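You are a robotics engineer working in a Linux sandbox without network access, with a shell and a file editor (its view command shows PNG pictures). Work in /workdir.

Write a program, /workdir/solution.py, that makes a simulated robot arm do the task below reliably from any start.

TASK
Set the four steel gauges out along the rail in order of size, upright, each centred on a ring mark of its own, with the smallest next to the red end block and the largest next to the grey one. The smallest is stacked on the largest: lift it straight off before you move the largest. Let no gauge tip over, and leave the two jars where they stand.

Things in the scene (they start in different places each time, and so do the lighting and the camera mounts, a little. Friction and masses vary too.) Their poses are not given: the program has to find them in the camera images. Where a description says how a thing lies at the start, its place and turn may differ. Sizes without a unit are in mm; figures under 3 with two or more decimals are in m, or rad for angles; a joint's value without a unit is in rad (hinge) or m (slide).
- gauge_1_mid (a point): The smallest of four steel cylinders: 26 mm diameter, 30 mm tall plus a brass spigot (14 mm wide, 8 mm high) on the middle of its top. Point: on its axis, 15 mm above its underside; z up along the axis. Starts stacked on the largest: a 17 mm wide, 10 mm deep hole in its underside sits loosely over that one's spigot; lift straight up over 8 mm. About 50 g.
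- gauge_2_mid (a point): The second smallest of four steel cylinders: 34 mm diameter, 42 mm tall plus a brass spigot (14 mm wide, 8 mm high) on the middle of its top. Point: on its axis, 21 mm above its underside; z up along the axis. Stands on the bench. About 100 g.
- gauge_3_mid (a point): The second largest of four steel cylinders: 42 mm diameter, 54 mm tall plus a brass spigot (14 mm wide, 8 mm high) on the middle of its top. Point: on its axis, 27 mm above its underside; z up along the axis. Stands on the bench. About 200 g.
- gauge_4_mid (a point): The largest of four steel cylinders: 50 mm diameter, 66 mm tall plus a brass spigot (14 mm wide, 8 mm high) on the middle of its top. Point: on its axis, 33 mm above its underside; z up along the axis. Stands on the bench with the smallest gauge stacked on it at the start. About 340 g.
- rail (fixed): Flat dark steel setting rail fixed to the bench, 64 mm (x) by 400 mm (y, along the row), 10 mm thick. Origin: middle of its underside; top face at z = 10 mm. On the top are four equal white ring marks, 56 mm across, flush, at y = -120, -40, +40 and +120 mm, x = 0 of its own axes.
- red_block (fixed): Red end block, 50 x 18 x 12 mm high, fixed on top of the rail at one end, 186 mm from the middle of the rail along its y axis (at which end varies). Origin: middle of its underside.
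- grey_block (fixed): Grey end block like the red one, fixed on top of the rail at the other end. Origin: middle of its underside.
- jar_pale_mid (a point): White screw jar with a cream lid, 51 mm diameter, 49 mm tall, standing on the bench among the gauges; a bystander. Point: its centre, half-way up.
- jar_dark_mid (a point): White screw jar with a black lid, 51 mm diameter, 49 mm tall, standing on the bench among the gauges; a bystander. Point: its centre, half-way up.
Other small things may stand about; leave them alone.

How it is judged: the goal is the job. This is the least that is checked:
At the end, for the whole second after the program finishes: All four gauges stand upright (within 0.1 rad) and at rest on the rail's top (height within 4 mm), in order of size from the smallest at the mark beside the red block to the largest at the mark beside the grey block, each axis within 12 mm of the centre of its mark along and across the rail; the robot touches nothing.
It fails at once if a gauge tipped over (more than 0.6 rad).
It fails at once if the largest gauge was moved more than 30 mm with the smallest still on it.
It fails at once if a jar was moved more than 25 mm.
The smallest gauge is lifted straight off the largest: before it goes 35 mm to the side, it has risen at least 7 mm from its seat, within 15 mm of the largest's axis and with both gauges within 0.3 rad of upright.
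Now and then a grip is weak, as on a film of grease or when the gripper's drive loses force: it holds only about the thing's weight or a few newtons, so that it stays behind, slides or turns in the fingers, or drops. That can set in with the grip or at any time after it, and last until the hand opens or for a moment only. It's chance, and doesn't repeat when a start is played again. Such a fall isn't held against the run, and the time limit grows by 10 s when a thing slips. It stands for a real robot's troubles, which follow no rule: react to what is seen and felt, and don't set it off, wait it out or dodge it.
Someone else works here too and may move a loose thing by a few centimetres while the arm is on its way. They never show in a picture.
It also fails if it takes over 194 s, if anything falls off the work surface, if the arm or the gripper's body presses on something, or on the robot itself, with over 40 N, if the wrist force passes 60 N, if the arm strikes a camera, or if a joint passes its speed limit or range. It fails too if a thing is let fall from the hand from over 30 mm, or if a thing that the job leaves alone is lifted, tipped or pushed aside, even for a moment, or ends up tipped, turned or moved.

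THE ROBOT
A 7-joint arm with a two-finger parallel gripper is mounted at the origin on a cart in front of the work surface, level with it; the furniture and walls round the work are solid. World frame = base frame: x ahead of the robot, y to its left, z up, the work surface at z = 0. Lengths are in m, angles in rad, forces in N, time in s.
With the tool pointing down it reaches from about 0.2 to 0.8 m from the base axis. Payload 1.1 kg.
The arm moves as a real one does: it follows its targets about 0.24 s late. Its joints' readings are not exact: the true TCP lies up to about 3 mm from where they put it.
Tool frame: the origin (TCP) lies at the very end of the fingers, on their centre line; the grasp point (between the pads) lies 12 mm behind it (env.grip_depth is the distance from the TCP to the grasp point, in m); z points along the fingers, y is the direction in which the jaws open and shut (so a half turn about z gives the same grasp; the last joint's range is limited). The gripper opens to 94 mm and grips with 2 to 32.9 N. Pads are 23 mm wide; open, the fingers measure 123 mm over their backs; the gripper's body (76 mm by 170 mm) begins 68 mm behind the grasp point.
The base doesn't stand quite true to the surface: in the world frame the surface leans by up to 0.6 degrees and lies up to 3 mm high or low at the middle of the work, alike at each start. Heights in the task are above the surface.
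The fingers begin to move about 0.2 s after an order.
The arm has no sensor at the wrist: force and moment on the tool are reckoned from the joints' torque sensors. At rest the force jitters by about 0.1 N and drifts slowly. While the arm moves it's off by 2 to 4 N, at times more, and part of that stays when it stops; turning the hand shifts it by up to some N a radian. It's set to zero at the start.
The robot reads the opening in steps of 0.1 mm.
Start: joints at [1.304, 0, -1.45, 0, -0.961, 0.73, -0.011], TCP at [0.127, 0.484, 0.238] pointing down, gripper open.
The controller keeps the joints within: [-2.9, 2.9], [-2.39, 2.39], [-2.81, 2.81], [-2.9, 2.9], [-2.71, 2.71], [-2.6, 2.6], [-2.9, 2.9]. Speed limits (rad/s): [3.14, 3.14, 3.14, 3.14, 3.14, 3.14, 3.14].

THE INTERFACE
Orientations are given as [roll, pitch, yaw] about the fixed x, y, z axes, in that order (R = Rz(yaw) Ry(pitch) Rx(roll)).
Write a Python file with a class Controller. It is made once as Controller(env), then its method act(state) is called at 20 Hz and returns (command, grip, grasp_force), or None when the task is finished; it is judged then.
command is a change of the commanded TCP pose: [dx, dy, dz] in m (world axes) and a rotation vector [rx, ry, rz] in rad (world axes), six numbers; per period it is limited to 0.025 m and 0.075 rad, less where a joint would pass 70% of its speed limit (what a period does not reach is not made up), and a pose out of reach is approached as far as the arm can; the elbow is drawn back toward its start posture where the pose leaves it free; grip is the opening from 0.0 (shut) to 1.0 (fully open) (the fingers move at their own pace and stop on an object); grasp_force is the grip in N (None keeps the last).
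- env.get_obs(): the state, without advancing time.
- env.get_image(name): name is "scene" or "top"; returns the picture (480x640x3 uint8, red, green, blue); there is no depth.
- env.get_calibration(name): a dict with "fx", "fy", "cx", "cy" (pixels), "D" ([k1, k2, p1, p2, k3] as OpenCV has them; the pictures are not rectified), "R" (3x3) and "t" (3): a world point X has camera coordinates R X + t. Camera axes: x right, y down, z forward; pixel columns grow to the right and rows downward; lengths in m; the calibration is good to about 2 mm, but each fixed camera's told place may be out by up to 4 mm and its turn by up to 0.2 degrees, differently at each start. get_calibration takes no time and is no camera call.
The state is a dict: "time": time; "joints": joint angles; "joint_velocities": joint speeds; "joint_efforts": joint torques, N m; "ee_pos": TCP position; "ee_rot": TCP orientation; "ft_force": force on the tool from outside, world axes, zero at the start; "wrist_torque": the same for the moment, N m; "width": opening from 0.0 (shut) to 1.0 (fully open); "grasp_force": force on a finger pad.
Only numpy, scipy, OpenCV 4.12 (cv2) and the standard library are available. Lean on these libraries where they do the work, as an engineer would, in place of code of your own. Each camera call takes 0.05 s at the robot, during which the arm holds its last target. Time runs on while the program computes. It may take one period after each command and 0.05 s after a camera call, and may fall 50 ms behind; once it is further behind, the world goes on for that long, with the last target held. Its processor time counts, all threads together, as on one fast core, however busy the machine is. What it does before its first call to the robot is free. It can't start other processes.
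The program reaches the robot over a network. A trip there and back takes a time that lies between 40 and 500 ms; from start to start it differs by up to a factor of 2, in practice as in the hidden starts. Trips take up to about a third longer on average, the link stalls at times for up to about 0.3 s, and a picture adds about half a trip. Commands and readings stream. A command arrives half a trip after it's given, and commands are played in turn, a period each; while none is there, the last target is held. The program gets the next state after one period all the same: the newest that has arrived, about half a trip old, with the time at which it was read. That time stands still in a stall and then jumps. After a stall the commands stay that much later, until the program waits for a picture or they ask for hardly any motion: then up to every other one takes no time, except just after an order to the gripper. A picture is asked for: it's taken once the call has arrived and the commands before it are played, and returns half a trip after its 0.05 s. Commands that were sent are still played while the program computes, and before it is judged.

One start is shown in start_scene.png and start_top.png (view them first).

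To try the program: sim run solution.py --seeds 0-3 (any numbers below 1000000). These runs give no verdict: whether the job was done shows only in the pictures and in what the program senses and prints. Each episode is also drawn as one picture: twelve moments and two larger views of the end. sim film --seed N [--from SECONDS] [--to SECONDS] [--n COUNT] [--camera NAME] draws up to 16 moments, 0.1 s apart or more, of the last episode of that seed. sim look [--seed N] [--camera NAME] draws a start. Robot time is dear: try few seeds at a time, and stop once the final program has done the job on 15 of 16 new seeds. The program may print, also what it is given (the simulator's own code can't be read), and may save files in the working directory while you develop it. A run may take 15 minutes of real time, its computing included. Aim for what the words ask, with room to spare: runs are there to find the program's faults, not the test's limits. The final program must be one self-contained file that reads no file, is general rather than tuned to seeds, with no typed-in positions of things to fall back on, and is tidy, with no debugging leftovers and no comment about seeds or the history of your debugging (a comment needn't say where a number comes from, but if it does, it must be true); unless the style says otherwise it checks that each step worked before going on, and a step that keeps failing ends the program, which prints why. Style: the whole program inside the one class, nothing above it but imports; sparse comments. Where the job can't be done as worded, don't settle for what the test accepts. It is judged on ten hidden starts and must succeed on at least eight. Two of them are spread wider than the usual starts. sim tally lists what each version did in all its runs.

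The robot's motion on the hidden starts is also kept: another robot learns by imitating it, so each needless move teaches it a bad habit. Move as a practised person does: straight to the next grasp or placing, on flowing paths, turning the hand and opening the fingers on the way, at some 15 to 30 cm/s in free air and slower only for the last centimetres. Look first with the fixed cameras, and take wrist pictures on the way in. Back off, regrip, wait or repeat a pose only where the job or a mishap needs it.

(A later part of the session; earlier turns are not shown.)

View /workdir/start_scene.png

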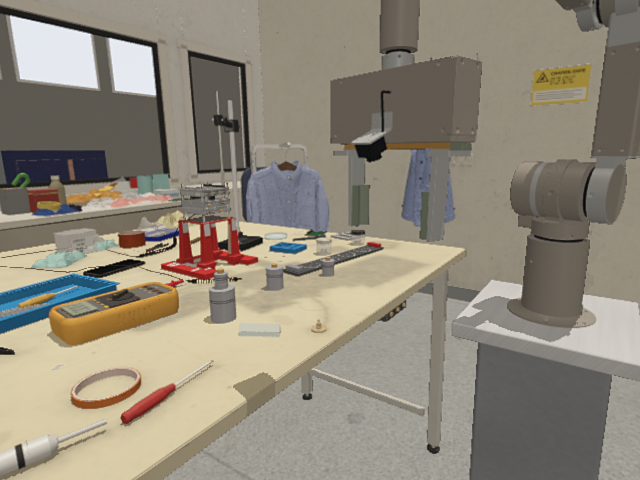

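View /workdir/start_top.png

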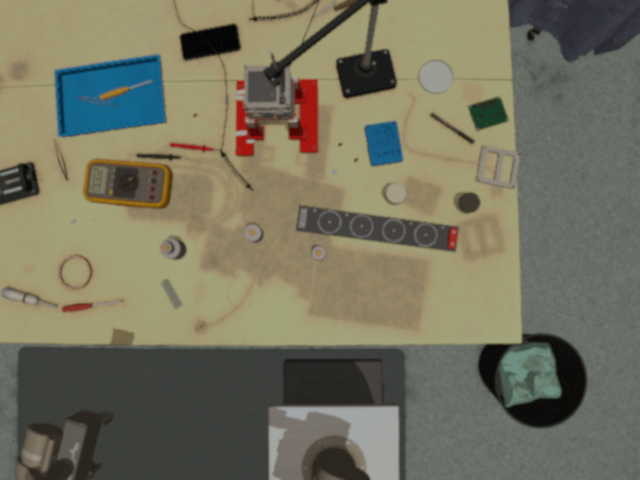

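```bash
cd /workdir; python3 - <<'E'
s=open('per.py').read()
a=s.index("        view = cv2.pyrDown");b=s.index("        def centres")
s=s[:a]+'''        view = np.log(self.plan_view(grey, self.RAIL_TOP) + 10)
        radius = np.hypot(*(np.indices((27, 27)) - 13)) * self.MAP_CELL
        template = np.exp(-((radius - 0.0268) / 0.003) ** 2).astype(np.float32)
        rings = cv2.matchTemplate(np.pad(view, 13, mode="edge"), template, cv2.TM_CCOEFF_NORMED)
        rings = cv2.dilate(rings, np.ones((2, 2)))
        best = (-1,)
        for angle in np.arange(0, np.pi, 0.025):
            shifts = np.round(np.outer(offsets, [np.cos(angle), np.sin(angle)]) / self.MAP_CELL).astype(int)
            score = np.minimum.reduce([np.roll(rings, shift, (0, 1)) for shift in shifts])
            _, peak, _, (col, row) = cv2.minMaxLoc(score)
            best = max(best, (peak, *self.cell_xy(row, col), angle))

'''+s[b:]
a=s.index("        starts = ");b=s.index("        fit = ")
s=s[:a]+"        start = np.array(best[1:])\n"+s[b:]
s=s.replace("self.dbg=(-fit.fun,red)","self.dbg=(-fit.fun,np.r_[red,best[0]])")
open('per.py','w').write(s)
E
python3 t1.py
```

```text
0 0.06 0.34 [1.39 0.   0.43] | [0.37 0.13] [0.95 0.78 0.58] | [0.37 0.13] [0.64 0.86 0.96] | [0.4 0.1] [0.9  0.94 0.7 ]
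      1.00[0.62 0.16] 1.00[0.62 0.16] 1.00[0.62 0.16] 1.00[0.62 0.16] 1.00[0.62 0.15] 1.00[0.62 0.15] 1.00[0.62 0.15] 1.00[0.62 0.15] 1.00[0.58 0.29] 1.00[0.58 0.29] 0.86[0.26 0.06] 0.85[0.79 0.21] 0.80[0.83 0.18] 0.80[ 0.38 -0.3 ] 0.79[0.72 0.45] 0.74[0.45 0.04] 0.71[ 0.29 -0.36] 0.69[0.79 0.05] 0.68[ 0.82 -0.14] 0.67[0.72 0.42] 0.67[ 0.19 -0.44] 0.66[0.68 0.45] 0.65[0.68 0.42] 0.65[ 0.77 -0.14] 0.64[ 0.75 -0.38] 0.63[ 0.76 -0.11] 0.61[ 0.82 -0.11] 0.61[ 0.24 -0.36] 0.61[ 0.2  -0.51] 0.59[ 0.18 -0.41] 0.58[ 0.28 -0.54] 0.57[ 0.26 -0.42] 0.56[ 0.28 -0.13] 0.55[0.84 0.09] 0.54[0.26 0.01] 0.54[ 0.29 -0.48] 0.54[ 0.19 -0.13] 0.52[ 0.26 -0.49] 0.51[ 0.18 -0.56] 0.49[0.48 0.62] 0.49[ 0.24 -0.08] 0.48[ 0.73 -0.38] 0.47[0.4  0.03] 0.47[ 0.22 -0.41] 0.47[ 0.16 -0.37] 0.46[0.78 0.16] 0.46[ 0.71 -0.42] 0.46[ 0.33 -0.43] 0.46[ 0.24 -0.54]
1 0.06 0.31 [1.36 0.03 0.44] | [0.38 0.14] [0.88 0.97 0.76] | [0.34 0.17] [0.62 0.85 0.96] | [0.34 0.17] [0.89 0.65 0.49]
      1.00[ 0.57 -0.33] 1.00[ 0.57 -0.33] 1.00[ 0.57 -0.33] 1.00[ 0.57 -0.33] 1.00[ 0.57 -0.33] 1.00[ 0.57 -0.33] 1.00[ 0.57 -0.32] 0.88[0.78 0.22] 0.83[ 0.61 -0.16] 0.76[0.78 0.06] 0.75[0.71 0.46] 0.74[0.81 0.19] 0.71[0.71 0.43] 0.71[0.67 0.46] 0.71[0.42 0.18] 0.71[ 0.28 -0.36] 0.70[0.67 0.43] 0.70[ 0.19 -0.51] 0.68[ 0.82 -0.13] 0.66[0.83 0.19] 0.65[0.82 0.09] 0.65[ 0.24 -0.35] 0.65[ 0.19 -0.43] 0.64[ 0.46 -0.16] 0.61[ 0.77 -0.14] 0.61[ 0.74 -0.38] 0.61[ 0.28 -0.54] 0.60[ 0.26 -0.49] 0.60[ 0.26 -0.41] 0.60[ 0.25 -0.56] 0.59[ 0.71 -0.37] 0.57[ 0.22 -0.57] 0.54[0.25 0.1 ] 0.53[0.18 0.11] 0.53[ 0.18 -0.56] 0.53[ 0.16 -0.37] 0.51[ 0.27 -0.13] 0.50[0.48 0.62] 0.50[ 0.78 -0.1 ] 0.50[ 0.76 -0.11] 0.49[0.85 0.06] 0.49[0.21 0.08] 0.49[ 0.2  -0.05] 0.49[ 0.15 -0.49] 0.48[ 0.25 -0.08] 0.48[ 0.19 -0.39] 0.47[ 0.32 -0.42] 0.46[ 0.22 -0.55]
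2 0.06 0.34 [ 1.44 -0.01  0.56] | [0.37 0.14] [0.87 0.95 0.7 ] | [0.39 0.14] [0.65 0.85 0.95] | [0.4  0.12] [0.94 0.78 0.51]
      1.00[0.65 0.18] 1.00[0.65 0.18] 1.00[0.65 0.18] 1.00[0.65 0.18] 1.00[0.64 0.18] 1.00[0.64 0.18] 0.99[ 0.61 -0.31] 0.88[0.79 0.21] 0.84[ 0.19 -0.44] 0.77[0.72 0.45] 0.77[ 0.29 -0.38] 0.76[ 0.59 -0.16] 0.73[0.84 0.09] 0.73[0.83 0.14] 0.72[ 0.19 -0.51] 0.71[0.52 0.15] 0.70[0.72 0.42] 0.70[0.68 0.45] 0.70[ 0.82 -0.11] 0.69[ 0.46 -0.19] 0.68[0.79 0.05] 0.64[ 0.24 -0.36] 0.63[ 0.77 -0.15] 0.62[0.83 0.18] 0.61[ 0.75 -0.38] 0.61[ 0.18 -0.42] 0.59[0.25 0.02] 0.59[ 0.28 -0.55] 0.58[0.84 0.05] 0.58[ 0.28 -0.49] 0.57[ 0.26 -0.41] 0.55[ 0.27 -0.14] 0.55[ 0.25 -0.08] 0.55[ 0.19 -0.09] 0.55[ 0.18 -0.14] 0.51[0.46 0.62] 0.51[0.15 0.05] 0.51[ 0.25 -0.57] 0.50[0.2  0.07] 0.50[ 0.72 -0.42] 0.50[ 0.72 -0.38] 0.50[ 0.16 -0.37] 0.49[0.49 0.62] 0.49[ 0.77 -0.11] 0.48[ 0.15 -0.47] 0.47[ 0.21 -0.48] 0.46[ 0.26 -0.5 ] 0.46[ 0.19 -0.57]
3 0.06 0.31 [1.23 0.02 0.51] | [0.38 0.09] [0.88 0.95 0.68] | [0.41 0.08] [0.66 0.89 0.96] | [0.39 0.1 ] [0.91 0.68 0.52]
      1.00[ 0.62 -0.02] 1.00[ 0.62 -0.02] 1.00[ 0.62 -0.02] 1.00[ 0.62 -0.02] 1.00[ 0.62 -0.02] 1.00[ 0.62 -0.02] 1.00[ 0.62 -0.02] 1.00[ 0.62 -0.02] 1.00[ 0.61 -0.02] 1.00[ 0.61 -0.02] 1.00[ 0.61 -0.02] 1.00[ 0.61 -0.02] 1.00[ 0.61 -0.02] 1.00[ 0.61 -0.02] 1.00[ 0.61 -0.02] 0.94[0.79 0.21] 0.94[ 0.63 -0.3 ] 0.73[ 0.28 -0.37] 0.72[0.71 0.42] 0.72[ 0.24 -0.36] 0.70[ 0.18 -0.45] 0.69[0.71 0.45] 0.68[0.67 0.45] 0.67[ 0.82 -0.11] 0.66[0.79 0.05] 0.65[ 0.82 -0.14] 0.64[0.67 0.42] 0.64[ 0.75 -0.39] 0.64[ 0.29 -0.55] 0.64[ 0.2  -0.52] 0.63[ 0.47 -0.29] 0.60[ 0.26 -0.5 ] 0.60[ 0.26 -0.42] 0.59[ 0.44 -0.29] 0.58[ 0.77 -0.15] 0.57[0.83 0.18] 0.57[ 0.25 -0.08] 0.56[0.44 0.05] 0.54[0.83 0.08] 0.54[ 0.56 -0.03] 0.54[ 0.27 -0.14] 0.54[ 0.22 -0.42] 0.51[0.84 0.05] 0.51[0.74 0.37] 0.51[ 0.76 -0.12] 0.51[ 0.21 -0.58] 0.50[0.49 0.62] 0.50[0.47 0.61] 0.49[ 0.71 -0.38] 0.49[ 0.18 -0.14] 0.48[0.18 0.12] 0.48[ 0.71 -0.43] 0.48[ 0.16 -0.38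] 0.47[ 0.22 -0.38] 0.46[ 0.28 -0.49] 0.46[ 0.25 -0.03] 0.45[0.25 0.1 ]
4 0.06 0.22 [ 1.08 -0.    0.23] | [0.46 0.1 ] [0.64 0.84 0.96] | [0.44 0.11] [0.92 0.75 0.54] | [0.45 0.1 ] [0.9  0.92 0.67]
      1.00[0.62 0.32] 1.00[0.62 0.32] 1.00[0.62 0.31] 1.00[0.62 0.31] 1.00[0.62 0.31] 1.00[ 0.57 -0.28] 1.00[ 0.57 -0.28] 1.00[ 0.57 -0.28] 1.00[ 0.57 -0.28] 1.00[ 0.56 -0.28] 1.00[ 0.56 -0.28] 1.00[ 0.56 -0.28] 1.00[ 0.56 -0.28] 1.00[ 0.56 -0.28] 1.00[ 0.56 -0.28] 1.00[ 0.56 -0.28] 0.90[0.78 0.21] 0.86[ 0.27 -0.36] 0.80[ 0.81 -0.13] 0.74[0.79 0.05] 0.72[0.71 0.42] 0.71[0.71 0.45] 0.71[ 0.25 -0.35] 0.69[0.67 0.45] 0.68[0.82 0.14] 0.68[ 0.18 -0.44] 0.67[ 0.46 -0.18] 0.65[0.39 0.15] 0.64[0.81 0.18] 0.64[ 0.26 -0.41] 0.64[ 0.23 -0.58] 0.63[0.67 0.42] 0.62[ 0.18 -0.56] 0.61[0.84 0.05] 0.60[0.82 0.08] 0.60[ 0.26 -0.49] 0.60[ 0.26 -0.08] 0.59[ 0.74 -0.38] 0.58[ 0.21 -0.37] 0.58[ 0.2  -0.51] 0.57[ 0.19 -0.13] 0.56[ 0.71 -0.38] 0.56[ 0.27 -0.55] 0.56[ 0.16 -0.56] 0.55[ 0.27 -0.13] 0.55[ 0.16 -0.37] 0.54[ 0.73 -0.43] 0.54[ 0.23 -0.43] 0.53[ 0.76 -0.14] 0.52[0.46 0.62] 0.51[0.49 0.61] 0.50[ 0.76 -0.11] 0.49[ 0.7  -0.42] 0.49[ 0.15 -0.47] 0.48[ 0.32 -0.43] 0.47[0.21 0.07] 0.46[ 0.28 -0.3 ]
5 0.06 0.25 [0.05 1.17 0.35] | [0.43 0.14] [0.65 0.86 0.95] | [0.44 0.1 ] [0.86 0.81 0.48] | [0.46 0.06] [0.97 0.8  0.56]
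      1.00[0.58 0.32] 1.00[ 0.68 -0.01] 1.00[ 0.68 -0.01] 1.00[ 0.68 -0.01] 1.00[ 0.68 -0.01] 1.00[ 0.68 -0.01] 1.00[ 0.68 -0.01] 1.00[ 0.68 -0.01] 1.00[ 0.68 -0.01] 1.00[ 0.68 -0.01] 1.00[ 0.68 -0.01] 1.00[ 0.68 -0.01] 0.94[0.78 0.21] 0.84[ 0.28 -0.36] 0.82[ 0.22 -0.57] 0.78[ 0.18 -0.44] 0.73[0.71 0.45] 0.73[0.71 0.42] 0.72[0.67 0.42] 0.72[0.47 0.32] 0.72[ 0.23 -0.36] 0.70[0.67 0.45] 0.70[ 0.28 -0.55] 0.68[ 0.81 -0.11] 0.67[ 0.81 -0.14] 0.65[0.78 0.05] 0.65[ 0.18 -0.57] 0.64[ 0.2  -0.52] 0.63[0.45 0.32] 0.63[ 0.25 -0.49] 0.62[ 0.42 -0.02] 0.62[ 0.25 -0.42] 0.61[0.83 0.08] 0.60[0.82 0.18] 0.60[ 0.71 -0.38] 0.60[ 0.25 -0.56] 0.60[ 0.19 -0.06] 0.59[ 0.23 -0.08] 0.57[0.24 0.07] 0.57[0.19 0.11] 0.57[ 0.75 -0.39] 0.57[ 0.26 -0.13] 0.55[ 0.76 -0.12] 0.55[ 0.24 -0.  ] 0.54[ 0.7  -0.43] 0.54[ 0.2  -0.56] 0.53[ 0.77 -0.14] 0.53[ 0.18 -0.14] 0.52[ 0.21 -0.47] 0.52[ 0.18 -0.4 ] 0.51[ 0.16 -0.36] 0.50[0.81 0.14] 0.50[0.49 0.62] 0.48[ 0.22 -0.43] 0.47[0.84 0.06] 0.46[0.2  0.06] 0.45[0.74 0.37]
6 0.06 0.22 [0.9  0.04 0.54] | [0.35 0.12] [0.92 0.74 0.57] | [0.4  0.11] [0.67 0.91 0.91] | [0.35 0.14] [0.91 0.89 0.63]
      1.00[ 0.69 -0.09] 1.00[ 0.69 -0.09] 1.00[ 0.69 -0.09] 1.00[ 0.69 -0.09] 1.00[ 0.69 -0.09] 1.00[ 0.69 -0.09] 1.00[ 0.69 -0.08] 1.00[ 0.69 -0.08] 1.00[ 0.69 -0.08] 1.00[ 0.69 -0.08] 1.00[ 0.69 -0.08] 1.00[ 0.69 -0.08] 1.00[ 0.68 -0.09] 1.00[ 0.68 -0.09] 1.00[ 0.68 -0.09] 1.00[ 0.68 -0.09] 1.00[ 0.68 -0.09] 1.00[ 0.68 -0.08] 1.00[ 0.68 -0.08] 1.00[ 0.68 -0.08] 0.94[0.79 0.25] 0.93[ 0.61 -0.25] 0.72[0.68 0.46] 0.70[0.68 0.49] 0.70[ 0.51 -0.1 ] 0.70[ 0.21 -0.41] 0.68[0.72 0.46] 0.68[ 0.83 -0.06] 0.66[ 0.77 -0.33] 0.65[ 0.78 -0.1 ] 0.64[0.8 0.1] 0.64[ 0.31 -0.33] 0.62[ 0.29 -0.38] 0.62[ 0.18 -0.42] 0.61[ 0.78 -0.06] 0.61[ 0.27 -0.33] 0.60[ 0.53 -0.1 ] 0.60[ 0.3  -0.46] 0.59[ 0.74 -0.33] 0.59[ 0.24 -0.48] 0.56[0.16 0.16] 0.56[ 0.32 -0.51] 0.55[0.81 0.23] 0.54[0.82 0.18] 0.54[ 0.29 -0.53] 0.53[ 0.19 -0.51] 0.52[0.54 0.23] 0.52[ 0.27 -0.06] 0.51[0.51 0.23] 0.50[ 0.22 -0.53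] 0.49[0.47 0.64] 0.49[ 0.3 -0.1] 0.49[ 0.25 -0.44] 0.48[0.74 0.41] 0.48[0.49 0.64] 0.47[ 0.74 -0.37] 0.47[ 0.24 -0.53] 0.46[0.21 0.13] 0.46[ 0.32 -0.45] 0.45[ 0.19 -0.46]
7 0.06 0.36 [-0.03  1.41  0.65] | [0.4  0.12] [0.62 0.83 0.98] | [0.41 0.12] [0.86 0.96 0.75] | [0.4  0.11] [0.92 0.71 0.5 ]
      1.00[ 0.6 -0.3] 1.00[ 0.57 -0.14] 1.00[ 0.57 -0.14] 1.00[ 0.57 -0.14] 1.00[ 0.57 -0.14] 1.00[ 0.57 -0.14] 1.00[ 0.57 -0.13] 1.00[ 0.57 -0.13] 1.00[ 0.57 -0.13] 1.00[ 0.56 -0.14] 1.00[ 0.56 -0.14] 1.00[ 0.56 -0.14] 1.00[ 0.56 -0.14] 1.00[ 0.56 -0.14] 1.00[ 0.56 -0.13] 1.00[ 0.56 -0.13] 1.00[ 0.56 -0.13] 0.99[0.77 0.22] 0.86[ 0.8  -0.12] 0.77[0.71 0.46] 0.76[0.79 0.06] 0.72[ 0.59 -0.03] 0.71[ 0.56 -0.32] 0.70[0.81 0.09] 0.69[ 0.53 -0.16] 0.68[0.67 0.46] 0.68[ 0.44 -0.11] 0.67[0.5  0.22] 0.66[0.84 0.06] 0.66[0.63 0.11] 0.66[ 0.26 -0.36] 0.65[ 0.22 -0.35] 0.63[0.71 0.43] 0.63[0.66 0.43] 0.62[0.8 0.2] 0.62[ 0.18 -0.51] 0.60[ 0.73 -0.11] 0.60[ 0.28 -0.53] 0.59[ 0.75 -0.14] 0.59[ 0.26 -0.41] 0.58[ 0.73 -0.37] 0.58[ 0.2  -0.49] 0.57[0.47 0.62] 0.57[0.19 0.08] 0.57[ 0.2  -0.55] 0.56[ 0.25 -0.47] 0.52[ 0.76 -0.11] 0.51[0.46 0.33] 0.51[ 0.26 -0.12] 0.51[ 0.18 -0.12] 0.50[0.61 0.4 ] 0.50[ 0.23 -0.07] 0.50[ 0.19 -0.04] 0.49[0.73 0.38] 0.49[ 0.52 -0.32] 0.48[0.23 0.11] 0.48[ 0.71 -0.37] 0.48[ 0.7  -0.41] 0.48[ 0.31 -0.42] 0.48[ 0.21 -0.4 ] 0.47[ 0.15 -0.34] 0.45[0.77 0.11]
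8 0.06 0.24 [0.98 0.02 0.37] | [0.41 0.07] [0.92 0.91 0.67] | [0.4  0.08] [0.86 0.64 0.47] | [0.37 0.13] [0.73 0.9  0.98]
      1.00[ 0.66 -0.09] 1.00[ 0.66 -0.09] 1.00[ 0.66 -0.09] 1.00[ 0.66 -0.08] 1.00[ 0.66 -0.08] 1.00[ 0.66 -0.08] 1.00[ 0.65 -0.09] 1.00[ 0.65 -0.09] 1.00[ 0.65 -0.09] 1.00[ 0.65 -0.09] 1.00[ 0.65 -0.09] 1.00[ 0.65 -0.09] 1.00[ 0.65 -0.08] 1.00[ 0.65 -0.08] 1.00[ 0.65 -0.08] 1.00[ 0.65 -0.08] 0.95[0.79 0.23] 0.88[ 0.67 -0.  ] 0.76[ 0.28 -0.34] 0.75[ 0.82 -0.11] 0.75[ 0.21 -0.53] 0.72[ 0.26 -0.33] 0.71[ 0.27 -0.52] 0.69[ 0.44 -0.02] 0.69[ 0.19 -0.4 ] 0.68[0.84 0.1 ] 0.68[0.81 0.07] 0.68[0.16 0.16] 0.67[0.69 0.47] 0.67[0.69 0.45] 0.66[0.5  0.31] 0.63[ 0.27 -0.38] 0.62[ 0.26 -0.46] 0.62[ 0.2  -0.48] 0.61[0.73 0.43] 0.61[ 0.74 -0.36] 0.60[ 0.26 -0.05] 0.58[ 0.77 -0.12] 0.57[ 0.72 -0.35] 0.56[ 0.15 -0.45] 0.54[ 0.2 -0.1] 0.53[0.26 0.13] 0.52[ 0.28 -0.1 ] 0.52[ 0.16 -0.34] 0.51[ 0.76 -0.1 ] 0.51[ 0.74 -0.4 ] 0.49[0.52 0.63] 0.49[ 0.71 -0.4 ] 0.49[ 0.22 -0.44] 0.49[ 0.2  -0.36] 0.48[0.29 0.12] 0.48[ 0.21 -0.03] 0.47[0.16 0.13] 0.46[ 0.33 -0.39] 0.46[ 0.23 -0.39] 0.45[0.16 0.57]
9 0.06 0.25 [ 0.89 -0.01  0.49] | [0.36 0.14] [0.64 0.85 0.95] | [0.34 0.15] [0.89 0.91 0.64] | [0.33 0.14] [0.94 0.78 0.55]
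      1.00[ 0.67 -0.11] 1.00[ 0.67 -0.11] 1.00[ 0.67 -0.11] 1.00[ 0.67 -0.1 ] 1.00[ 0.67 -0.1 ] 1.00[ 0.67 -0.1 ] 1.00[ 0.67 -0.1 ] 1.00[ 0.66 -0.11] 1.00[ 0.66 -0.11] 1.00[ 0.66 -0.11] 1.00[ 0.66 -0.11] 1.00[ 0.66 -0.1 ] 1.00[ 0.66 -0.1 ] 1.00[ 0.66 -0.1 ] 0.94[ 0.66 -0.27] 0.88[0.81 0.22] 0.74[0.81 0.07] 0.70[0.69 0.46] 0.68[0.69 0.43] 0.68[ 0.47 -0.02] 0.65[ 0.24 -0.52] 0.65[ 0.23 -0.45] 0.63[0.73 0.43] 0.63[ 0.31 -0.37] 0.61[ 0.3  -0.42] 0.60[0.28 0.09] 0.60[ 0.84 -0.1 ] 0.60[ 0.3 -0.5] 0.59[0.16 0.13] 0.58[ 0.8  -0.14] 0.57[ 0.29 -0.05] 0.57[ 0.18 -0.45] 0.56[ 0.28 -0.36] 0.56[ 0.15 -0.4 ] 0.55[0.49 0.32] 0.55[ 0.76 -0.37] 0.55[ 0.27 -0.09] 0.55[ 0.19 -0.55] 0.52[ 0.79 -0.1 ] 0.52[ 0.32 -0.55] 0.52[ 0.31 -0.14] 0.52[ 0.26 -0.42] 0.51[0.5  0.62] 0.48[ 0.32 -0.49] 0.47[0.8  0.18] 0.46[0.84 0.15] 0.46[ 0.26 -0.48]
10 0.06 0.42 [0.01 1.33 0.52] | [0.39 0.13] [0.95 0.78 0.56] | [0.38 0.14] [0.66 0.85 0.99] | [0.38 0.13] [0.9  0.94 0.72]
      1.00[0.65 0.01] 1.00[0.65 0.01] 1.00[0.65 0.01] 1.00[0.65 0.01] 1.00[0.65 0.01] 1.00[0.65 0.01] 1.00[0.65 0.  ] 1.00[0.65 0.  ] 1.00[0.64 0.01] 1.00[0.64 0.01] 1.00[0.64 0.01] 1.00[0.6  0.32] 1.00[0.6  0.32] 1.00[0.6  0.32] 1.00[0.6  0.32] 0.98[0.78 0.23] 0.81[ 0.18 -0.45] 0.80[0.41 0.16] 0.73[ 0.28 -0.36] 0.72[0.66 0.47] 0.71[ 0.47 -0.19] 0.70[0.7  0.44] 0.68[ 0.76 -0.36] 0.68[ 0.24 -0.36] 0.67[0.79 0.07] 0.67[0.65 0.44] 0.66[0.7  0.47] 0.66[ 0.82 -0.11] 0.65[ 0.26 -0.41] 0.64[ 0.81 -0.09] 0.64[ 0.2  -0.52] 0.62[0.83 0.11] 0.61[ 0.29 -0.55] 0.60[0.81 0.16] 0.60[ 0.15 -0.37] 0.59[ 0.24 -0.08] 0.58[0.34 0.54] 0.58[ 0.18 -0.57] 0.57[0.82 0.2 ] 0.57[ 0.73 -0.36] 0.57[ 0.26 -0.5 ] 0.56[0.81 0.07] 0.56[0.3  0.49] 0.56[ 0.77 -0.12] 0.56[ 0.76 -0.09] 0.55[ 0.26 -0.57] 0.54[ 0.18 -0.14] 0.53[ 0.74 -0.41] 0.52[ 0.27 -0.14] 0.52[ 0.24 -0.03] 0.51[0.45 0.62] 0.49[0.23 0.11] 0.48[ 0.29 -0.49] 0.48[ 0.22 -0.42] 0.47[0.29 0.56] 0.47[ 0.19 -0.4 ] 0.46[ 0.18 -0.07] 0.46[ 0.15 -0.52]
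11 0.06 0.17 [-0.03  0.73  0.34] | [0.43 0.06] [0.94 0.76 0.56] | [0.38 0.11] [0.88 0.87 0.64] | [0.41 0.09] [0.62 0.85 0.95]
      1.00[ 0.67 -0.31] 1.00[ 0.67 -0.31] 1.00[ 0.67 -0.3 ] 1.00[ 0.67 -0.3 ] 0.93[ 0.67 -0.17] 0.91[0.8  0.22] 0.70[ 0.2  -0.45] 0.68[0.72 0.43] 0.66[0.68 0.46] 0.66[0.68 0.43] 0.64[ 0.83 -0.11] 0.64[ 0.27 -0.42] 0.63[0.57 0.11] 0.63[ 0.2  -0.53] 0.62[0.83 0.1 ] 0.62[0.8  0.07] 0.61[ 0.5  -0.23] 0.59[ 0.73 -0.37] 0.58[0.15 0.14] 0.58[ 0.27 -0.5 ] 0.57[ 0.78 -0.14] 0.57[ 0.29 -0.37] 0.53[ 0.27 -0.36] 0.52[ 0.25 -0.08] 0.50[ 0.78 -0.1 ] 0.50[ 0.73 -0.43] 0.50[ 0.26 -0.03] 0.49[0.47 0.62] 0.49[ 0.22 -0.48] 0.48[ 0.29 -0.55] 0.48[ 0.2 -0.4] 0.48[ 0.2  -0.13] 0.47[0.75 0.38] 0.47[ 0.29 -0.14]
12 0.06 0.25 [1.12 0.02 0.37] | [0.42 0.14] [0.64 0.86 0.98] | [0.43 0.14] [0.93 0.72 0.49] | [0.42 0.15] [0.91 0.86 0.59]
      1.00[0.65 0.12] 1.00[0.65 0.12] 1.00[0.65 0.11] 1.00[0.65 0.11] 1.00[0.65 0.11] 1.00[0.64 0.12] 1.00[0.64 0.12] 1.00[0.64 0.12] 1.00[0.64 0.12] 1.00[0.64 0.12] 1.00[0.64 0.11] 1.00[0.64 0.11] 1.00[0.64 0.11] 0.92[0.8  0.22] 0.88[ 0.67 -0.14] 0.75[ 0.21 -0.43] 0.74[ 0.31 -0.36] 0.73[ 0.83 -0.1 ] 0.72[0.82 0.14] 0.72[0.69 0.42] 0.70[0.8  0.06] 0.70[0.69 0.45] 0.69[ 0.26 -0.35] 0.68[0.73 0.42] 0.68[ 0.46 -0.14] 0.67[ 0.21 -0.51] 0.65[ 0.83 -0.12] 0.65[ 0.2  -0.56] 0.64[ 0.28 -0.48] 0.64[ 0.23 -0.56] 0.63[ 0.73 -0.36] 0.63[ 0.28 -0.41] 0.62[0.16 0.14] 0.61[ 0.3  -0.54] 0.60[0.49 0.19] 0.59[0.22 0.08] 0.59[ 0.77 -0.37] 0.58[0.83 0.09] 0.57[ 0.21 -0.13] 0.56[ 0.78 -0.13] 0.55[ 0.29 -0.13] 0.55[ 0.22 -0.05] 0.54[0.27 0.1 ] 0.53[0.51 0.61] 0.53[ 0.78 -0.1 ] 0.53[ 0.73 -0.42] 0.52[0.48 0.62] 0.50[ 0.27 -0.54] 0.50[ 0.21 -0.39] 0.50[ 0.17 -0.48] 0.48[ 0.25 -0.42] 0.47[ 0.27 -0.56] 0.46[0.16 0.59] 0.46[0.16 0.18] 0.46[ 0.24 -0.47] 0.45[ 0.27 -0.01]
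13 0.06 0.29 [0.02 0.96 0.57] | [0.36 0.19] [0.89 0.89 0.6 ] | [0.35 0.21] [0.65 0.88 0.93] | [0.35 0.18] [0.97 0.78 0.58]
      1.00[0.64 0.1 ] 1.00[0.64 0.1 ] 1.00[0.64 0.1 ] 1.00[0.64 0.1 ] 1.00[0.64 0.1 ] 1.00[0.64 0.1 ] 1.00[ 0.64 -0.29] 0.81[0.81 0.23] 0.71[0.69 0.44] 0.68[0.16 0.14] 0.67[ 0.31 -0.36] 0.65[0.81 0.07] 0.65[0.69 0.47] 0.64[ 0.3  -0.41] 0.63[ 0.3  -0.49] 0.62[0.84 0.1 ] 0.62[ 0.24 -0.51] 0.60[0.47 0.15] 0.60[ 0.22 -0.43] 0.58[ 0.46 -0.19] 0.57[ 0.28 -0.35] 0.57[ 0.15 -0.39] 0.56[ 0.18 -0.43] 0.55[ 0.8  -0.13] 0.54[ 0.32 -0.54] 0.53[ 0.3  -0.13] 0.52[ 0.26 -0.47] 0.51[ 0.22 -0.13] 0.51[ 0.2  -0.55] 0.50[0.27 0.11] 0.50[ 0.75 -0.36] 0.50[ 0.32 -0.48] 0.49[0.49 0.63] 0.48[ 0.25 -0.41] 0.47[ 0.79 -0.1 ] 0.46[ 0.18 -0.53]
14 0.06 0.29 [0.01 1.12 0.46] | [0.37 0.13] [0.9  0.93 0.7 ] | [0.39 0.12] [0.96 0.77 0.59] | [0.39 0.13] [0.69 0.9  0.93]
      1.00[0.62 0.3 ] 1.00[0.62 0.3 ] 1.00[0.62 0.3 ] 1.00[0.62 0.3 ] 1.00[0.62 0.3 ] 1.00[0.62 0.29] 1.00[0.62 0.29] 1.00[0.61 0.3 ] 1.00[0.61 0.3 ] 1.00[0.61 0.3 ] 1.00[0.61 0.29] 0.92[0.79 0.21] 0.88[ 0.67 -0.3 ] 0.77[0.68 0.42] 0.75[0.25 0.1 ] 0.75[ 0.19 -0.44] 0.74[0.8  0.06] 0.71[0.72 0.45] 0.71[0.68 0.45] 0.71[ 0.82 -0.1 ] 0.69[ 0.29 -0.36] 0.68[0.52 0.27] 0.67[0.71 0.42] 0.67[ 0.25 -0.36] 0.67[ 0.2  -0.57] 0.66[0.5  0.27] 0.66[ 0.27 -0.41] 0.65[ 0.78 -0.13] 0.64[ 0.77 -0.37] 0.63[0.82 0.14] 0.63[0.51 0.29] 0.62[ 0.82 -0.13] 0.60[ 0.53 -0.07] 0.60[ 0.21 -0.52] 0.59[ 0.29 -0.55] 0.58[ 0.27 -0.49] 0.57[ 0.77 -0.11] 0.56[ 0.28 -0.14] 0.56[ 0.2  -0.14] 0.55[0.84 0.09] 0.53[0.83 0.06] 0.53[0.49 0.61] 0.52[0.26 0.05] 0.52[ 0.73 -0.37] 0.52[ 0.15 -0.38] 0.51[ 0.29 -0.49] 0.50[0.82 0.19] 0.50[ 0.26 -0.08] 0.50[ 0.16 -0.55] 0.49[ 0.23 -0.41] 0.48[0.16 0.12] 0.47[ 0.27 -0.57] 0.46[0.78 0.17] 0.46[0.2  0.07] 0.46[ 0.21 -0.06] 0.45[ 0.2  -0.09]
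< truncated lines 31-64 >
...77 -0.13] 0.54[ 0.27 -0.47] 0.52[0.26 0.11] 0.52[ 0.29 -0.11] 0.51[0.48 0.63] 0.51[ 0.73 -0.36] 0.51[ 0.29 -0.52] 0.49[0.2  0.09] 0.49[ 0.77 -0.09] 0.49[ 0.71 -0.41] 0.49[ 0.23 -0.39] 0.48[0.5  0.63] 0.48[ 0.29 -0.47] 0.47[ 0.22 -0.45] 0.46[0.35 0.33] 0.46[ 0.26 -0.07] 0.46[ 0.2  -0.55] 0.45[0.15 0.15]
32 0.06 0.21 [-0.    0.95  0.32] | [0.37 0.16] [0.66 0.86 0.97] | [0.38 0.15] [0.83 0.6  0.45] | [0.39 0.14] [0.87 0.98 0.77]
      1.00[0.59 0.31] 1.00[0.58 0.31] 1.00[0.58 0.31] 1.00[0.58 0.31] 1.00[0.58 0.31] 1.00[0.58 0.31] 1.00[0.58 0.31] 1.00[0.58 0.31] 0.99[0.78 0.21] 0.87[ 0.59 -0.15] 0.76[0.7  0.45] 0.74[0.82 0.18] 0.74[0.78 0.06] 0.72[ 0.18 -0.45] 0.71[0.66 0.45] 0.70[0.42 0.25] 0.70[ 0.81 -0.1 ] 0.69[ 0.46 -0.08] 0.68[0.67 0.42] 0.66[0.83 0.09] 0.66[0.7  0.42] 0.66[ 0.28 -0.38] 0.64[ 0.81 -0.13] 0.63[ 0.71 -0.37] 0.63[ 0.26 -0.5 ] 0.63[ 0.23 -0.36] 0.62[ 0.26 -0.42] 0.62[ 0.19 -0.53] 0.59[ 0.75 -0.38] 0.59[ 0.28 -0.55] 0.57[0.81 0.14] 0.55[ 0.21 -0.42] 0.54[0.81 0.09] 0.54[ 0.2  -0.06] 0.53[0.48 0.62] 0.52[0.46 0.61] 0.52[0.23 0.1 ] 0.52[ 0.26 -0.14] 0.52[ 0.18 -0.14] 0.51[ 0.76 -0.14] 0.50[ 0.76 -0.11] 0.50[ 0.16 -0.36] 0.49[0.83 0.06] 0.48[ 0.71 -0.43] 0.48[ 0.28 -0.49] 0.48[ 0.18 -0.57] 0.47[0.39 0.03] 0.47[ 0.21 -0.48] 0.46[0.19 0.06] 0.46[ 0.21 -0.58] 0.46[ 0.15 -0.55]
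33 0.06 0.29 [ 1.17 -0.01  0.38] | [0.4 0.1] [0.91 0.89 0.63] | [0.41 0.09] [0.94 0.75 0.54] | [0.4  0.11] [0.68 0.86 0.97]
      1.00[0.79 0.21] 1.00[0.57 0.33] 1.00[0.57 0.33] 1.00[0.56 0.34] 1.00[0.56 0.33] 1.00[0.56 0.33] 1.00[0.56 0.33] 1.00[0.56 0.33] 1.00[0.56 0.33] 1.00[0.56 0.33] 1.00[0.56 0.33] 1.00[0.56 0.33] 1.00[ 0.66 -0.  ] 0.84[ 0.28 -0.34] 0.77[0.68 0.43] 0.75[ 0.76 -0.14] 0.72[ 0.81 -0.12] 0.70[0.83 0.09] 0.70[0.68 0.46] 0.69[0.82 0.18] 0.68[0.72 0.45] 0.68[0.71 0.42] 0.66[ 0.19 -0.42] 0.65[ 0.26 -0.47] 0.65[ 0.24 -0.33] 0.64[0.79 0.06] 0.64[ 0.29 -0.52] 0.63[ 0.74 -0.37] 0.63[ 0.25 -0.54] 0.61[ 0.55 -0.11] 0.61[ 0.19 -0.12] 0.60[ 0.2  -0.55] 0.60[ 0.19 -0.49] 0.60[ 0.15 -0.47] 0.59[0.53 0.22] 0.59[ 0.71 -0.36] 0.59[ 0.26 -0.39] 0.56[0.23 0.12] 0.56[ 0.16 -0.36] 0.55[ 0.28 -0.11] 0.54[0.25 0.07] 0.52[0.15 0.14] 0.51[0.49 0.62] 0.50[0.83 0.06] 0.49[ 0.76 -0.11] 0.48[0.51 0.31] 0.48[ 0.7 -0.4] 0.48[ 0.23 -0.41] 0.47[ 0.28 -0.47] 0.46[ 0.73 -0.42] 0.45[0.77 0.17] 0.45[0.53 0.24]
34 0.06 0.25 [-0.03  1.02  0.41] | [0.38 0.13] [0.89 0.89 0.69] | [0.38 0.15] [0.63 0.87 0.92] | [0.38 0.15] [0.78 0.5  0.32]
      1.00[0.64 0.15] 1.00[0.64 0.15] 1.00[0.64 0.15] 1.00[0.64 0.15] 1.00[ 0.62 -0.32] 1.00[ 0.62 -0.32] 1.00[ 0.62 -0.32] 1.00[ 0.61 -0.32] 1.00[ 0.61 -0.32] 1.00[ 0.61 -0.32] 1.00[ 0.61 -0.32] 1.00[ 0.61 -0.32] 0.84[0.78 0.22] 0.73[0.71 0.43] 0.71[0.71 0.45] 0.69[0.78 0.06] 0.69[0.67 0.46] 0.68[ 0.25 -0.41] 0.67[0.82 0.19] 0.67[0.67 0.43] 0.64[0.83 0.09] 0.64[ 0.18 -0.52] 0.64[ 0.18 -0.45] 0.63[ 0.82 -0.13] 0.63[ 0.75 -0.38] 0.60[0.43 0.17] 0.60[ 0.28 -0.55] 0.60[ 0.28 -0.38] 0.59[ 0.25 -0.5 ] 0.57[ 0.72 -0.38] 0.57[ 0.24 -0.36] 0.56[0.41 0.17] 0.54[ 0.45 -0.17] 0.54[ 0.26 -0.14] 0.53[ 0.18 -0.14] 0.52[0.84 0.06] 0.52[0.24 0.04] 0.52[ 0.76 -0.14] 0.52[ 0.21 -0.42] 0.51[0.48 0.62] 0.51[ 0.28 -0.49] 0.50[0.24 0.11] 0.50[ 0.76 -0.11] 0.50[ 0.24 -0.02] 0.48[ 0.21 -0.48] 0.47[0.77 0.17] 0.45[ 0.7  -0.42]
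35 0.06 0.25 [0.01 1.   0.49] | [0.44 0.07] [0.89 0.96 0.74] | [0.4  0.11] [0.87 0.66 0.46] | [0.42 0.11] [0.62 0.83 0.95]
      1.00[0.64 0.01] 1.00[ 0.64 -0.14] 1.00[ 0.64 -0.14] 1.00[ 0.64 -0.14] 1.00[ 0.64 -0.14] 1.00[ 0.64 -0.14] 1.00[ 0.63 -0.15] 1.00[ 0.63 -0.14] 1.00[ 0.63 -0.14] 1.00[ 0.63 -0.14] 1.00[ 0.63 -0.14] 1.00[ 0.63 -0.14] 1.00[ 0.63 -0.14] 1.00[ 0.63 -0.14] 1.00[ 0.63 -0.14] 1.00[ 0.63 -0.14] 1.00[ 0.63 -0.14] 1.00[ 0.63 -0.14] 0.96[0.8  0.21] 0.75[ 0.31 -0.37] 0.73[0.69 0.42] 0.72[ 0.29 -0.36] 0.72[ 0.22 -0.45] 0.68[0.73 0.42] 0.67[0.69 0.45] 0.66[0.27 0.09] 0.65[ 0.18 -0.54] 0.64[ 0.29 -0.41] 0.64[ 0.24 -0.52] 0.64[ 0.23 -0.57] 0.63[0.81 0.06] 0.63[ 0.84 -0.1 ] 0.62[0.5  0.07] 0.62[0.16 0.12] 0.59[ 0.47 -0.27] 0.57[ 0.75 -0.37] 0.56[ 0.29 -0.5 ] 0.55[ 0.31 -0.55] 0.55[ 0.3  -0.14] 0.55[ 0.17 -0.47] 0.54[ 0.22 -0.14] 0.53[0.48 0.61] 0.53[ 0.15 -0.41] 0.52[0.37 0.38] 0.52[ 0.79 -0.11] 0.52[ 0.26 -0.43] 0.52[ 0.18 -0.44] 0.51[0.37 0.32] 0.50[ 0.79 -0.14] 0.50[ 0.27 -0.56] 0.50[ 0.17 -0.13] 0.49[ 0.22 -0.4 ] 0.47[ 0.27 -0.09] 0.46[ 0.32 -0.49] 0.45[0.22 0.06] 0.45[0.15 0.59]
36 0.06 0.27 [ 0.89 -0.03  0.43] | [0.37 0.13] [0.6  0.83 0.97] | [0.38 0.1 ] [0.96 0.77 0.54] | [0.35 0.13] [0.9  0.92 0.7 ]
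      1.00[0.79 0.2 ] 1.00[ 0.68 -0.02] 1.00[ 0.68 -0.01] 1.00[ 0.68 -0.01] 1.00[ 0.68 -0.01] 1.00[ 0.68 -0.01] 1.00[ 0.68 -0.01] 1.00[ 0.68 -0.01] 1.00[ 0.68 -0.01] 1.00[ 0.68 -0.01] 1.00[ 0.63 -0.35] 0.73[0.69 0.42] 0.70[0.73 0.44] 0.70[ 0.74 -0.39] 0.68[0.72 0.41] 0.68[ 0.55 -0.16] 0.66[0.48 0.18] 0.66[ 0.82 -0.14] 0.65[0.83 0.07] 0.65[0.69 0.44] 0.63[ 0.27 -0.37] 0.60[0.79 0.05] 0.60[ 0.24 -0.42] 0.59[ 0.81 -0.12] 0.58[ 0.18 -0.52] 0.57[ 0.23 -0.36] 0.56[0.83 0.13] 0.56[ 0.71 -0.39] 0.54[0.51 0.62] 0.54[ 0.77 -0.16] 0.53[ 0.24 -0.5 ] 0.52[ 0.26 -0.55] 0.51[ 0.27 -0.14] 0.51[ 0.18 -0.14] 0.51[ 0.16 -0.45] 0.50[ 0.76 -0.12] 0.50[ 0.21 -0.44] 0.49[ 0.7  -0.43] 0.49[ 0.27 -0.49] 0.49[ 0.18 -0.58] 0.47[0.25 0.06] 0.47[0.15 0.61] 0.46[0.29 0.04] 0.46[ 0.15 -0.57] 0.45[ 0.32 -0.43]
37 0.06 0.27 [0.   1.1  0.43] | [0.32 0.11] [0.91 0.96 0.73] | [0.31 0.12] [0.65 0.87 0.95] | [0.36 0.11] [0.91 0.69 0.54]
      1.00[0.67 0.07] 1.00[0.66 0.08] 1.00[0.66 0.07] 1.00[0.65 0.15] 1.00[0.64 0.15] 1.00[0.64 0.15] 1.00[0.64 0.15] 0.97[0.78 0.22] 0.75[0.7  0.43] 0.74[ 0.58 -0.05] 0.72[0.81 0.2 ] 0.72[0.66 0.46] 0.66[ 0.8  -0.11] 0.65[0.66 0.44] 0.63[ 0.19 -0.5 ] 0.62[0.71 0.46] 0.62[0.53 0.29] 0.61[ 0.74 -0.36] 0.59[ 0.25 -0.4 ] 0.58[0.81 0.1 ] 0.57[0.78 0.07] 0.57[ 0.18 -0.42] 0.55[ 0.71 -0.36] 0.55[ 0.28 -0.36] 0.55[ 0.25 -0.48] 0.55[ 0.18 -0.12] 0.54[0.82 0.15] 0.54[ 0.76 -0.13] 0.54[ 0.28 -0.53] 0.51[0.47 0.63] 0.51[ 0.27 -0.12] 0.51[ 0.2 -0.4] 0.50[ 0.27 -0.47] 0.49[ 0.18 -0.04] 0.48[ 0.15 -0.35] 0.46[ 0.75 -0.1 ] 0.45[ 0.7 -0.4]
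38 0.06 0.19 [ 0.77 -0.04  0.45] | [0.41 0.1 ] [0.6  0.85 0.98] | [0.36 0.11] [0.88 0.87 0.61] | [0.39 0.09] [0.93 0.75 0.48]
      1.00[0.62 0.16] 1.00[0.62 0.16] 1.00[0.62 0.16] 1.00[0.62 0.16] 1.00[0.62 0.16] 1.00[0.62 0.16] 0.95[ 0.63 -0.12] 0.90[0.78 0.22] 0.81[0.77 0.07] 0.68[0.82 0.2 ] 0.68[0.67 0.44] 0.66[0.71 0.43] 0.66[ 0.8  -0.11] 0.66[ 0.23 -0.07] 0.65[0.67 0.47] 0.64[0.82 0.14] 0.64[ 0.49 -0.23] 0.63[ 0.7  -0.36] 0.63[ 0.23 -0.4 ] 0.60[ 0.47 -0.23] 0.60[ 0.15 -0.42] 0.59[0.24 0.12] 0.59[ 0.26 -0.35] 0.59[ 0.23 -0.47] 0.58[0.46 0.1 ] 0.58[ 0.75 -0.13] 0.57[0.8 0.1] 0.56[0.49 0.63] 0.56[ 0.22 -0.33] 0.55[ 0.73 -0.36] 0.55[ 0.25 -0.11] 0.54[0.83 0.1 ] 0.54[ 0.18 -0.49] 0.52[ 0.26 -0.53] 0.51[ 0.19 -0.45] 0.50[0.19 0.12] 0.50[ 0.72 -0.41] 0.49[ 0.69 -0.41] 0.49[ 0.2  -0.41] 0.48[0.76 0.12] 0.47[0.76 0.18] 0.47[ 0.26 -0.47] 0.46[0.74 0.38] 0.46[ 0.75 -0.1 ] 0.46[ 0.31 -0.4 ] 0.46[ 0.18 -0.08]
39 0.06 0.24 [1.03 0.02 0.39] | [0.42 0.14] [0.9  0.71 0.53] | [0.42 0.15] [0.67 0.91 0.91] | [0.43 0.13] [0.92 0.89 0.64]
      1.00[ 0.69 -0.27] 1.00[ 0.69 -0.26] 1.00[ 0.69 -0.26] 1.00[ 0.69 -0.26] 1.00[ 0.69 -0.26] 1.00[ 0.68 -0.27] 1.00[ 0.68 -0.27] 1.00[ 0.68 -0.26] 1.00[ 0.68 -0.26] 1.00[ 0.68 -0.26] 0.99[0.61 0.3 ] 0.92[0.8  0.23] 0.80[0.8  0.07] 0.77[ 0.3  -0.34] 0.76[ 0.84 -0.11] 0.76[ 0.28 -0.34] 0.76[ 0.24 -0.55] 0.75[ 0.33 -0.53] 0.73[ 0.23 -0.43] 0.72[0.68 0.44] 0.71[ 0.22 -0.55] 0.71[ 0.18 -0.44] 0.70[0.68 0.47] 0.70[0.45 0.14] 0.70[ 0.28 -0.07] 0.68[0.72 0.43] 0.66[ 0.52 -0.19] 0.65[ 0.18 -0.51] 0.64[ 0.19 -0.47] 0.63[0.16 0.13] 0.63[ 0.74 -0.36] 0.63[ 0.3 -0.4] 0.63[ 0.3  -0.48] 0.61[0.27 0.11] 0.61[ 0.24 -0.5 ] 0.58[ 0.27 -0.56] 0.57[ 0.79 -0.12] 0.57[ 0.78 -0.09] 0.57[ 0.3  -0.12] 0.56[ 0.21 -0.13] 0.55[0.82 0.21] 0.54[0.83 0.16] 0.53[ 0.26 -0.4 ] 0.53[ 0.21 -0.06] 0.51[ 0.15 -0.38] 0.50[0.49 0.62] 0.47[ 0.32 -0.47] 0.46[ 0.36 -0.41] 0.46[ 0.31 -0.3 ] 0.46[ 0.17 -0.12] 0.45[ 0.22 -0.38]
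40 0.06 0.35 [0.02 1.43 0.57] | [0.35 0.17] [0.66 0.87 0.97] | [0.38 0.15] [0.88 0.95 0.7 ] | [0.37 0.14] [0.96 0.8  0.57]
      1.00[0.59 0.3 ] 1.00[0.59 0.3 ] 1.00[ 0.58 -0.28] 1.00[ 0.58 -0.28] 1.00[ 0.58 -0.28] 1.00[ 0.57 -0.28] 1.00[ 0.57 -0.28] 1.00[ 0.57 -0.28] 1.00[ 0.57 -0.28] 1.00[ 0.57 -0.28] 1.00[ 0.57 -0.28] 1.00[ 0.57 -0.28] 1.00[ 0.57 -0.28] 0.96[0.79 0.21] 0.82[ 0.83 -0.12] 0.80[ 0.3  -0.36] 0.79[ 0.62 -0.16] 0.75[0.68 0.43] 0.75[ 0.21 -0.44] 0.73[0.79 0.06] 0.72[0.72 0.45] 0.71[ 0.22 -0.52] 0.70[ 0.27 -0.36] 0.69[0.68 0.45] 0.69[0.48 0.62] 0.66[0.72 0.42] 0.65[ 0.25 -0.58] 0.64[0.43 0.22] 0.64[ 0.47 -0.12] 0.64[ 0.29 -0.55] 0.64[ 0.28 -0.49] 0.63[ 0.54 -0.26] 0.63[ 0.28 -0.42] 0.62[0.83 0.09] 0.61[0.83 0.06] 0.61[0.6  0.09] 0.60[0.27 0.1 ] 0.59[0.15 0.13] 0.57[ 0.78 -0.14] 0.57[ 0.3  -0.14] 0.56[ 0.74 -0.37] 0.56[ 0.21 -0.14] 0.52[0.62 0.27] 0.52[ 0.78 -0.1 ] 0.52[ 0.19 -0.56] 0.51[ 0.27 -0.08] 0.51[ 0.21 -0.39] 0.51[ 0.16 -0.38] 0.50[0.56 0.3 ] 0.49[0.82 0.19] 0.49[0.74 0.08] 0.48[0.74 0.22] 0.46[0.75 0.38] 0.45[ 0.55 -0.33]
41 0.06 0.32 [0.01 1.46 0.49] | [0.38 0.14] [0.64 0.85 0.98] | [0.34 0.16] [0.92 0.94 0.67] | [0.38 0.13] [0.9  0.65 0.47]
      1.00[ 0.65 -0.17] 1.00[ 0.65 -0.17] 1.00[ 0.65 -0.17] 1.00[ 0.65 -0.17] 1.00[ 0.65 -0.17] 1.00[ 0.65 -0.17] 1.00[ 0.64 -0.17] 1.00[ 0.64 -0.17] 1.00[ 0.64 -0.17] 1.00[ 0.64 -0.17] 1.00[ 0.64 -0.17] 1.00[ 0.64 -0.17] 1.00[ 0.63 -0.25] 0.90[0.78 0.23] 0.87[ 0.58 -0.27] 0.84[ 0.6  -0.19] 0.82[0.58 0.24] 0.80[ 0.81 -0.1 ] 0.73[0.7  0.47] 0.73[ 0.2 -0.5] 0.71[ 0.5  -0.23] 0.70[0.78 0.08] 0.70[0.66 0.44] 0.67[0.66 0.47] 0.66[0.81 0.21] 0.66[0.7  0.44] 0.66[0.59 0.09] 0.66[0.44 0.1 ] 0.64[ 0.74 -0.09] 0.64[ 0.29 -0.36] 0.63[ 0.28 -0.53] 0.62[ 0.25 -0.34] 0.61[ 0.75 -0.37] 0.60[0.81 0.11] 0.60[ 0.76 -0.12] 0.58[ 0.29 -0.47] 0.57[0.83 0.08] 0.57[0.46 0.63] 0.57[ 0.2  -0.04] 0.55[ 0.27 -0.12] 0.55[ 0.23 -0.48] 0.53[0.61 0.4 ] 0.53[ 0.19 -0.43] 0.53[ 0.18 -0.55] 0.52[0.73 0.4 ] 0.52[0.66 0.02] 0.52[0.2  0.08] 0.52[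 0.72 -0.35] 0.52[ 0.71 -0.4 ] 0.52[ 0.25 -0.07] 0.51[ 0.27 -0.4 ] 0.51[ 0.24 -0.4 ] 0.51[ 0.19 -0.41] 0.49[ 0.2  -0.12] 0.48[0.67 0.4 ] 0.47[ 0.67 -0.22] 0.47[ 0.66 -0.41] 0.47[ 0.36 -0.45] 0.47[ 0.24 -0.56] 0.47[ 0.16 -0.35]
42 0.06 0.21 [0.85 0.03 0.4 ] | [0.44 0.11] [0.92 0.71 0.55] | [0.42 0.13] [0.9  0.92 0.64] | [0.42 0.14] [0.62 0.85 0.95]
      1.00[0.64 0.05] 1.00[0.64 0.05] 1.00[0.64 0.05] 1.00[0.64 0.05] 1.00[0.64 0.05] 1.00[0.64 0.05] 1.00[0.64 0.05] 1.00[0.64 0.05] 1.00[0.64 0.05] 1.00[0.64 0.05] 1.00[0.64 0.05] 0.94[0.81 0.22] 0.91[ 0.54 -0.41] 0.86[0.27 0.  ] 0.78[ 0.21 -0.44] 0.74[0.69 0.46] 0.73[0.81 0.06] 0.73[0.69 0.43] 0.72[ 0.84 -0.1 ] 0.72[ 0.32 -0.54] 0.69[0.73 0.43] 0.69[ 0.19 -0.56] 0.68[0.16 0.13] 0.68[ 0.27 -0.08] 0.68[ 0.24 -0.57] 0.67[0.52 0.04] 0.66[ 0.28 -0.57] 0.65[ 0.22 -0.05] 0.64[0.36 0.52] 0.64[ 0.79 -0.14] 0.64[ 0.54 -0.3 ] 0.62[ 0.29 -0.49] 0.60[ 0.27 -0.36] 0.59[ 0.75 -0.37] 0.59[ 0.29 -0.42] 0.59[ 0.23 -0.52] 0.57[ 0.31 -0.37] 0.55[ 0.56 -0.3 ] 0.55[ 0.21 -0.4 ] 0.54[ 0.3  -0.13] 0.53[0.23 0.06] 0.52[ 0.79 -0.1 ] 0.51[0.15 0.59] 0.51[ 0.24 -0.41] 0.50[0.84 0.09] 0.50[ 0.18 -0.49] 0.50[ 0.15 -0.4 ] 0.49[0.5  0.61] 0.49[ 0.24 -0.47] 0.48[0.15 0.18] 0.46[ 0.36 -0.43] 0.46[ 0.21 -0.14]
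43 0.06 0.30 [1.13 0.01 0.46] | [0.39 0.11] [0.61 0.8  0.96] | [0.37 0.1 ] [0.92 0.72 0.53] | [0.39 0.1 ] [0.88 0.89 0.62]
      1.00[0.59 0.3 ] 1.00[0.59 0.3 ] 1.00[0.59 0.29] 1.00[ 0.68 -0.17] 1.00[ 0.68 -0.17] 1.00[ 0.68 -0.17] 1.00[ 0.68 -0.16] 1.00[ 0.68 -0.16] 1.00[ 0.68 -0.16] 1.00[ 0.68 -0.16] 1.00[ 0.68 -0.16] 1.00[ 0.68 -0.16] 1.00[ 0.68 -0.16] 1.00[ 0.67 -0.17] 1.00[ 0.67 -0.17] 1.00[ 0.67 -0.16] 1.00[ 0.67 -0.16] 0.91[0.8  0.22] 0.79[0.68 0.43] 0.74[0.15 0.12] 0.74[ 0.31 -0.39] 0.71[0.81 0.07] 0.70[ 0.21 -0.46] 0.67[ 0.23 -0.54] 0.66[0.72 0.43] 0.64[ 0.29 -0.43] 0.63[ 0.48 -0.15] 0.62[0.24 0.09] 0.62[ 0.19 -0.58] 0.61[ 0.84 -0.1 ] 0.61[ 0.5  -0.16] 0.61[ 0.17 -0.55] 0.60[ 0.75 -0.38] 0.59[ 0.32 -0.56] 0.59[ 0.29 -0.51] 0.59[ 0.25 -0.6 ] 0.58[ 0.79 -0.14] 0.58[ 0.29 -0.59] 0.58[ 0.27 -0.1 ] 0.58[ 0.15 -0.41] 0.57[0.48 0.19] 0.57[ 0.18 -0.51] 0.56[ 0.79 -0.1 ] 0.55[0.5  0.19] 0.55[ 0.24 -0.43] 0.54[ 0.29 -0.15] 0.54[ 0.21 -0.15] 0.53[0.82 0.2 ] 0.52[0.82 0.15] 0.52[0.48 0.62] 0.52[0.2  0.06] 0.51[ 0.31 -0.51] 0.51[ 0.27 -0.57] 0.48[ 0.56 -0.33] 0.47[ 0.25 -0.49] 0.47[ 0.16 -0.14] 0.46[0.79 0.18] 0.46[ 0.2 -0.1]
44 0.06 0.23 [0.02 1.21 0.39] | [0.37 0.15] [0.89 0.95 0.71] | [0.39 0.15] [0.95 0.76 0.51] | [0.34 0.18] [0.67 0.87 0.97]
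      1.00[0.68 0.51] 1.00[0.6  0.18] 1.00[0.6  0.18] 1.00[0.6  0.18] 1.00[0.6  0.18] 1.00[0.6  0.18] 1.00[0.6  0.18] 1.00[0.59 0.18] 1.00[0.59 0.18] 1.00[0.59 0.18] 1.00[0.59 0.18] 1.00[0.59 0.18] 1.00[0.59 0.18] 1.00[0.59 0.18] 0.93[0.77 0.22] 0.92[ 0.57 -0.24] 0.81[ 0.29 -0.35] 0.74[0.78 0.07] 0.73[0.7  0.46] 0.73[0.66 0.46] 0.71[0.82 0.2 ] 0.71[ 0.21 -0.51] 0.70[ 0.81 -0.11] 0.67[ 0.27 -0.41] 0.66[0.81 0.1 ] 0.66[0.69 0.43] 0.66[0.42 0.28] 0.65[ 0.75 -0.36] 0.64[0.66 0.43] 0.64[ 0.3  -0.53] 0.63[ 0.46 -0.05] 0.63[ 0.24 -0.35] 0.62[ 0.27 -0.48] 0.62[ 0.25 -0.55] 0.62[ 0.2  -0.43] 0.61[ 0.19 -0.55] 0.59[ 0.72 -0.36] 0.57[ 0.76 -0.12] 0.57[ 0.76 -0.09] 0.57[ 0.21 -0.57] 0.55[ 0.2  -0.13] 0.54[ 0.28 -0.12] 0.54[ 0.2 -0.4] 0.53[0.46 0.62] 0.53[ 0.23 -0.46] 0.52[0.72 0.23] 0.52[ 0.74 -0.41] 0.52[ 0.25 -0.08] 0.50[0.82 0.07] 0.50[0.2  0.07] 0.48[0.4  0.04] 0.48[ 0.19 -0.07] 0.48[ 0.15 -0.44] 0.47[ 0.71 -0.4 ] 0.47[ 0.33 -0.42] 0.46[0.81 0.15] 0.46[0.73 0.09] 0.46[ 0.2  -0.05] 0.45[0.19 0.1 ]
45 0.06 0.26 [ 1.04 -0.01  0.49] | [0.35 0.13] [0.91 0.72 0.57] | [0.37 0.11] [0.75 0.73 0.52] | [0.35 0.15] [0.69 0.88 0.98]
      1.00[0.68 0.04] 1.00[0.67 0.04] 1.00[ 0.61 -0.13] 1.00[ 0.6  -0.13] 1.00[ 0.6  -0.13] 1.00[ 0.6  -0.13] 1.00[ 0.6  -0.13] 1.00[ 0.6  -0.13] 1.00[ 0.6  -0.13] 1.00[ 0.6  -0.13] 1.00[ 0.6  -0.12] 1.00[ 0.6  -0.12] 1.00[ 0.6  -0.12] 0.94[0.79 0.21] 0.70[ 0.82 -0.12] 0.69[0.25 0.12] 0.66[0.79 0.05] 0.66[0.2  0.12] 0.65[0.73 0.42] 0.65[0.68 0.42] 0.64[ 0.74 -0.38] 0.63[0.83 0.08] 0.63[ 0.28 -0.35] 0.61[0.38 0.48] 0.61[ 0.19 -0.5 ] 0.60[ 0.47 -0.05] 0.59[0.45 0.3 ] 0.59[ 0.25 -0.4 ] 0.59[ 0.22 -0.34] 0.59[ 0.19 -0.12] 0.59[ 0.18 -0.43] 0.58[0.47 0.3 ] 0.58[ 0.25 -0.48] 0.57[0.84 0.05] 0.56[0.83 0.13] 0.56[ 0.71 -0.38] 0.55[0.33 0.42] 0.55[0.15 0.11] 0.54[ 0.73 -0.43] 0.53[ 0.77 -0.15] 0.52[0.5  0.62] 0.51[ 0.27 -0.13] 0.50[ 0.71 -0.41] 0.50[ 0.21 -0.56] 0.49[ 0.32 -0.42] 0.49[ 0.27 -0.53] 0.49[ 0.21 -0.4 ] 0.48[ 0.76 -0.11] 0.48[ 0.16 -0.34] 0.47[ 0.25 -0.04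] 0.46[0.52 0.3 ] 0.46[ 0.67 -0.  ] 0.46[ 0.23 -0.56] 0.46[ 0.2  -0.46] 0.45[ 0.2  -0.04] 0.45[ 0.18 -0.56]
```

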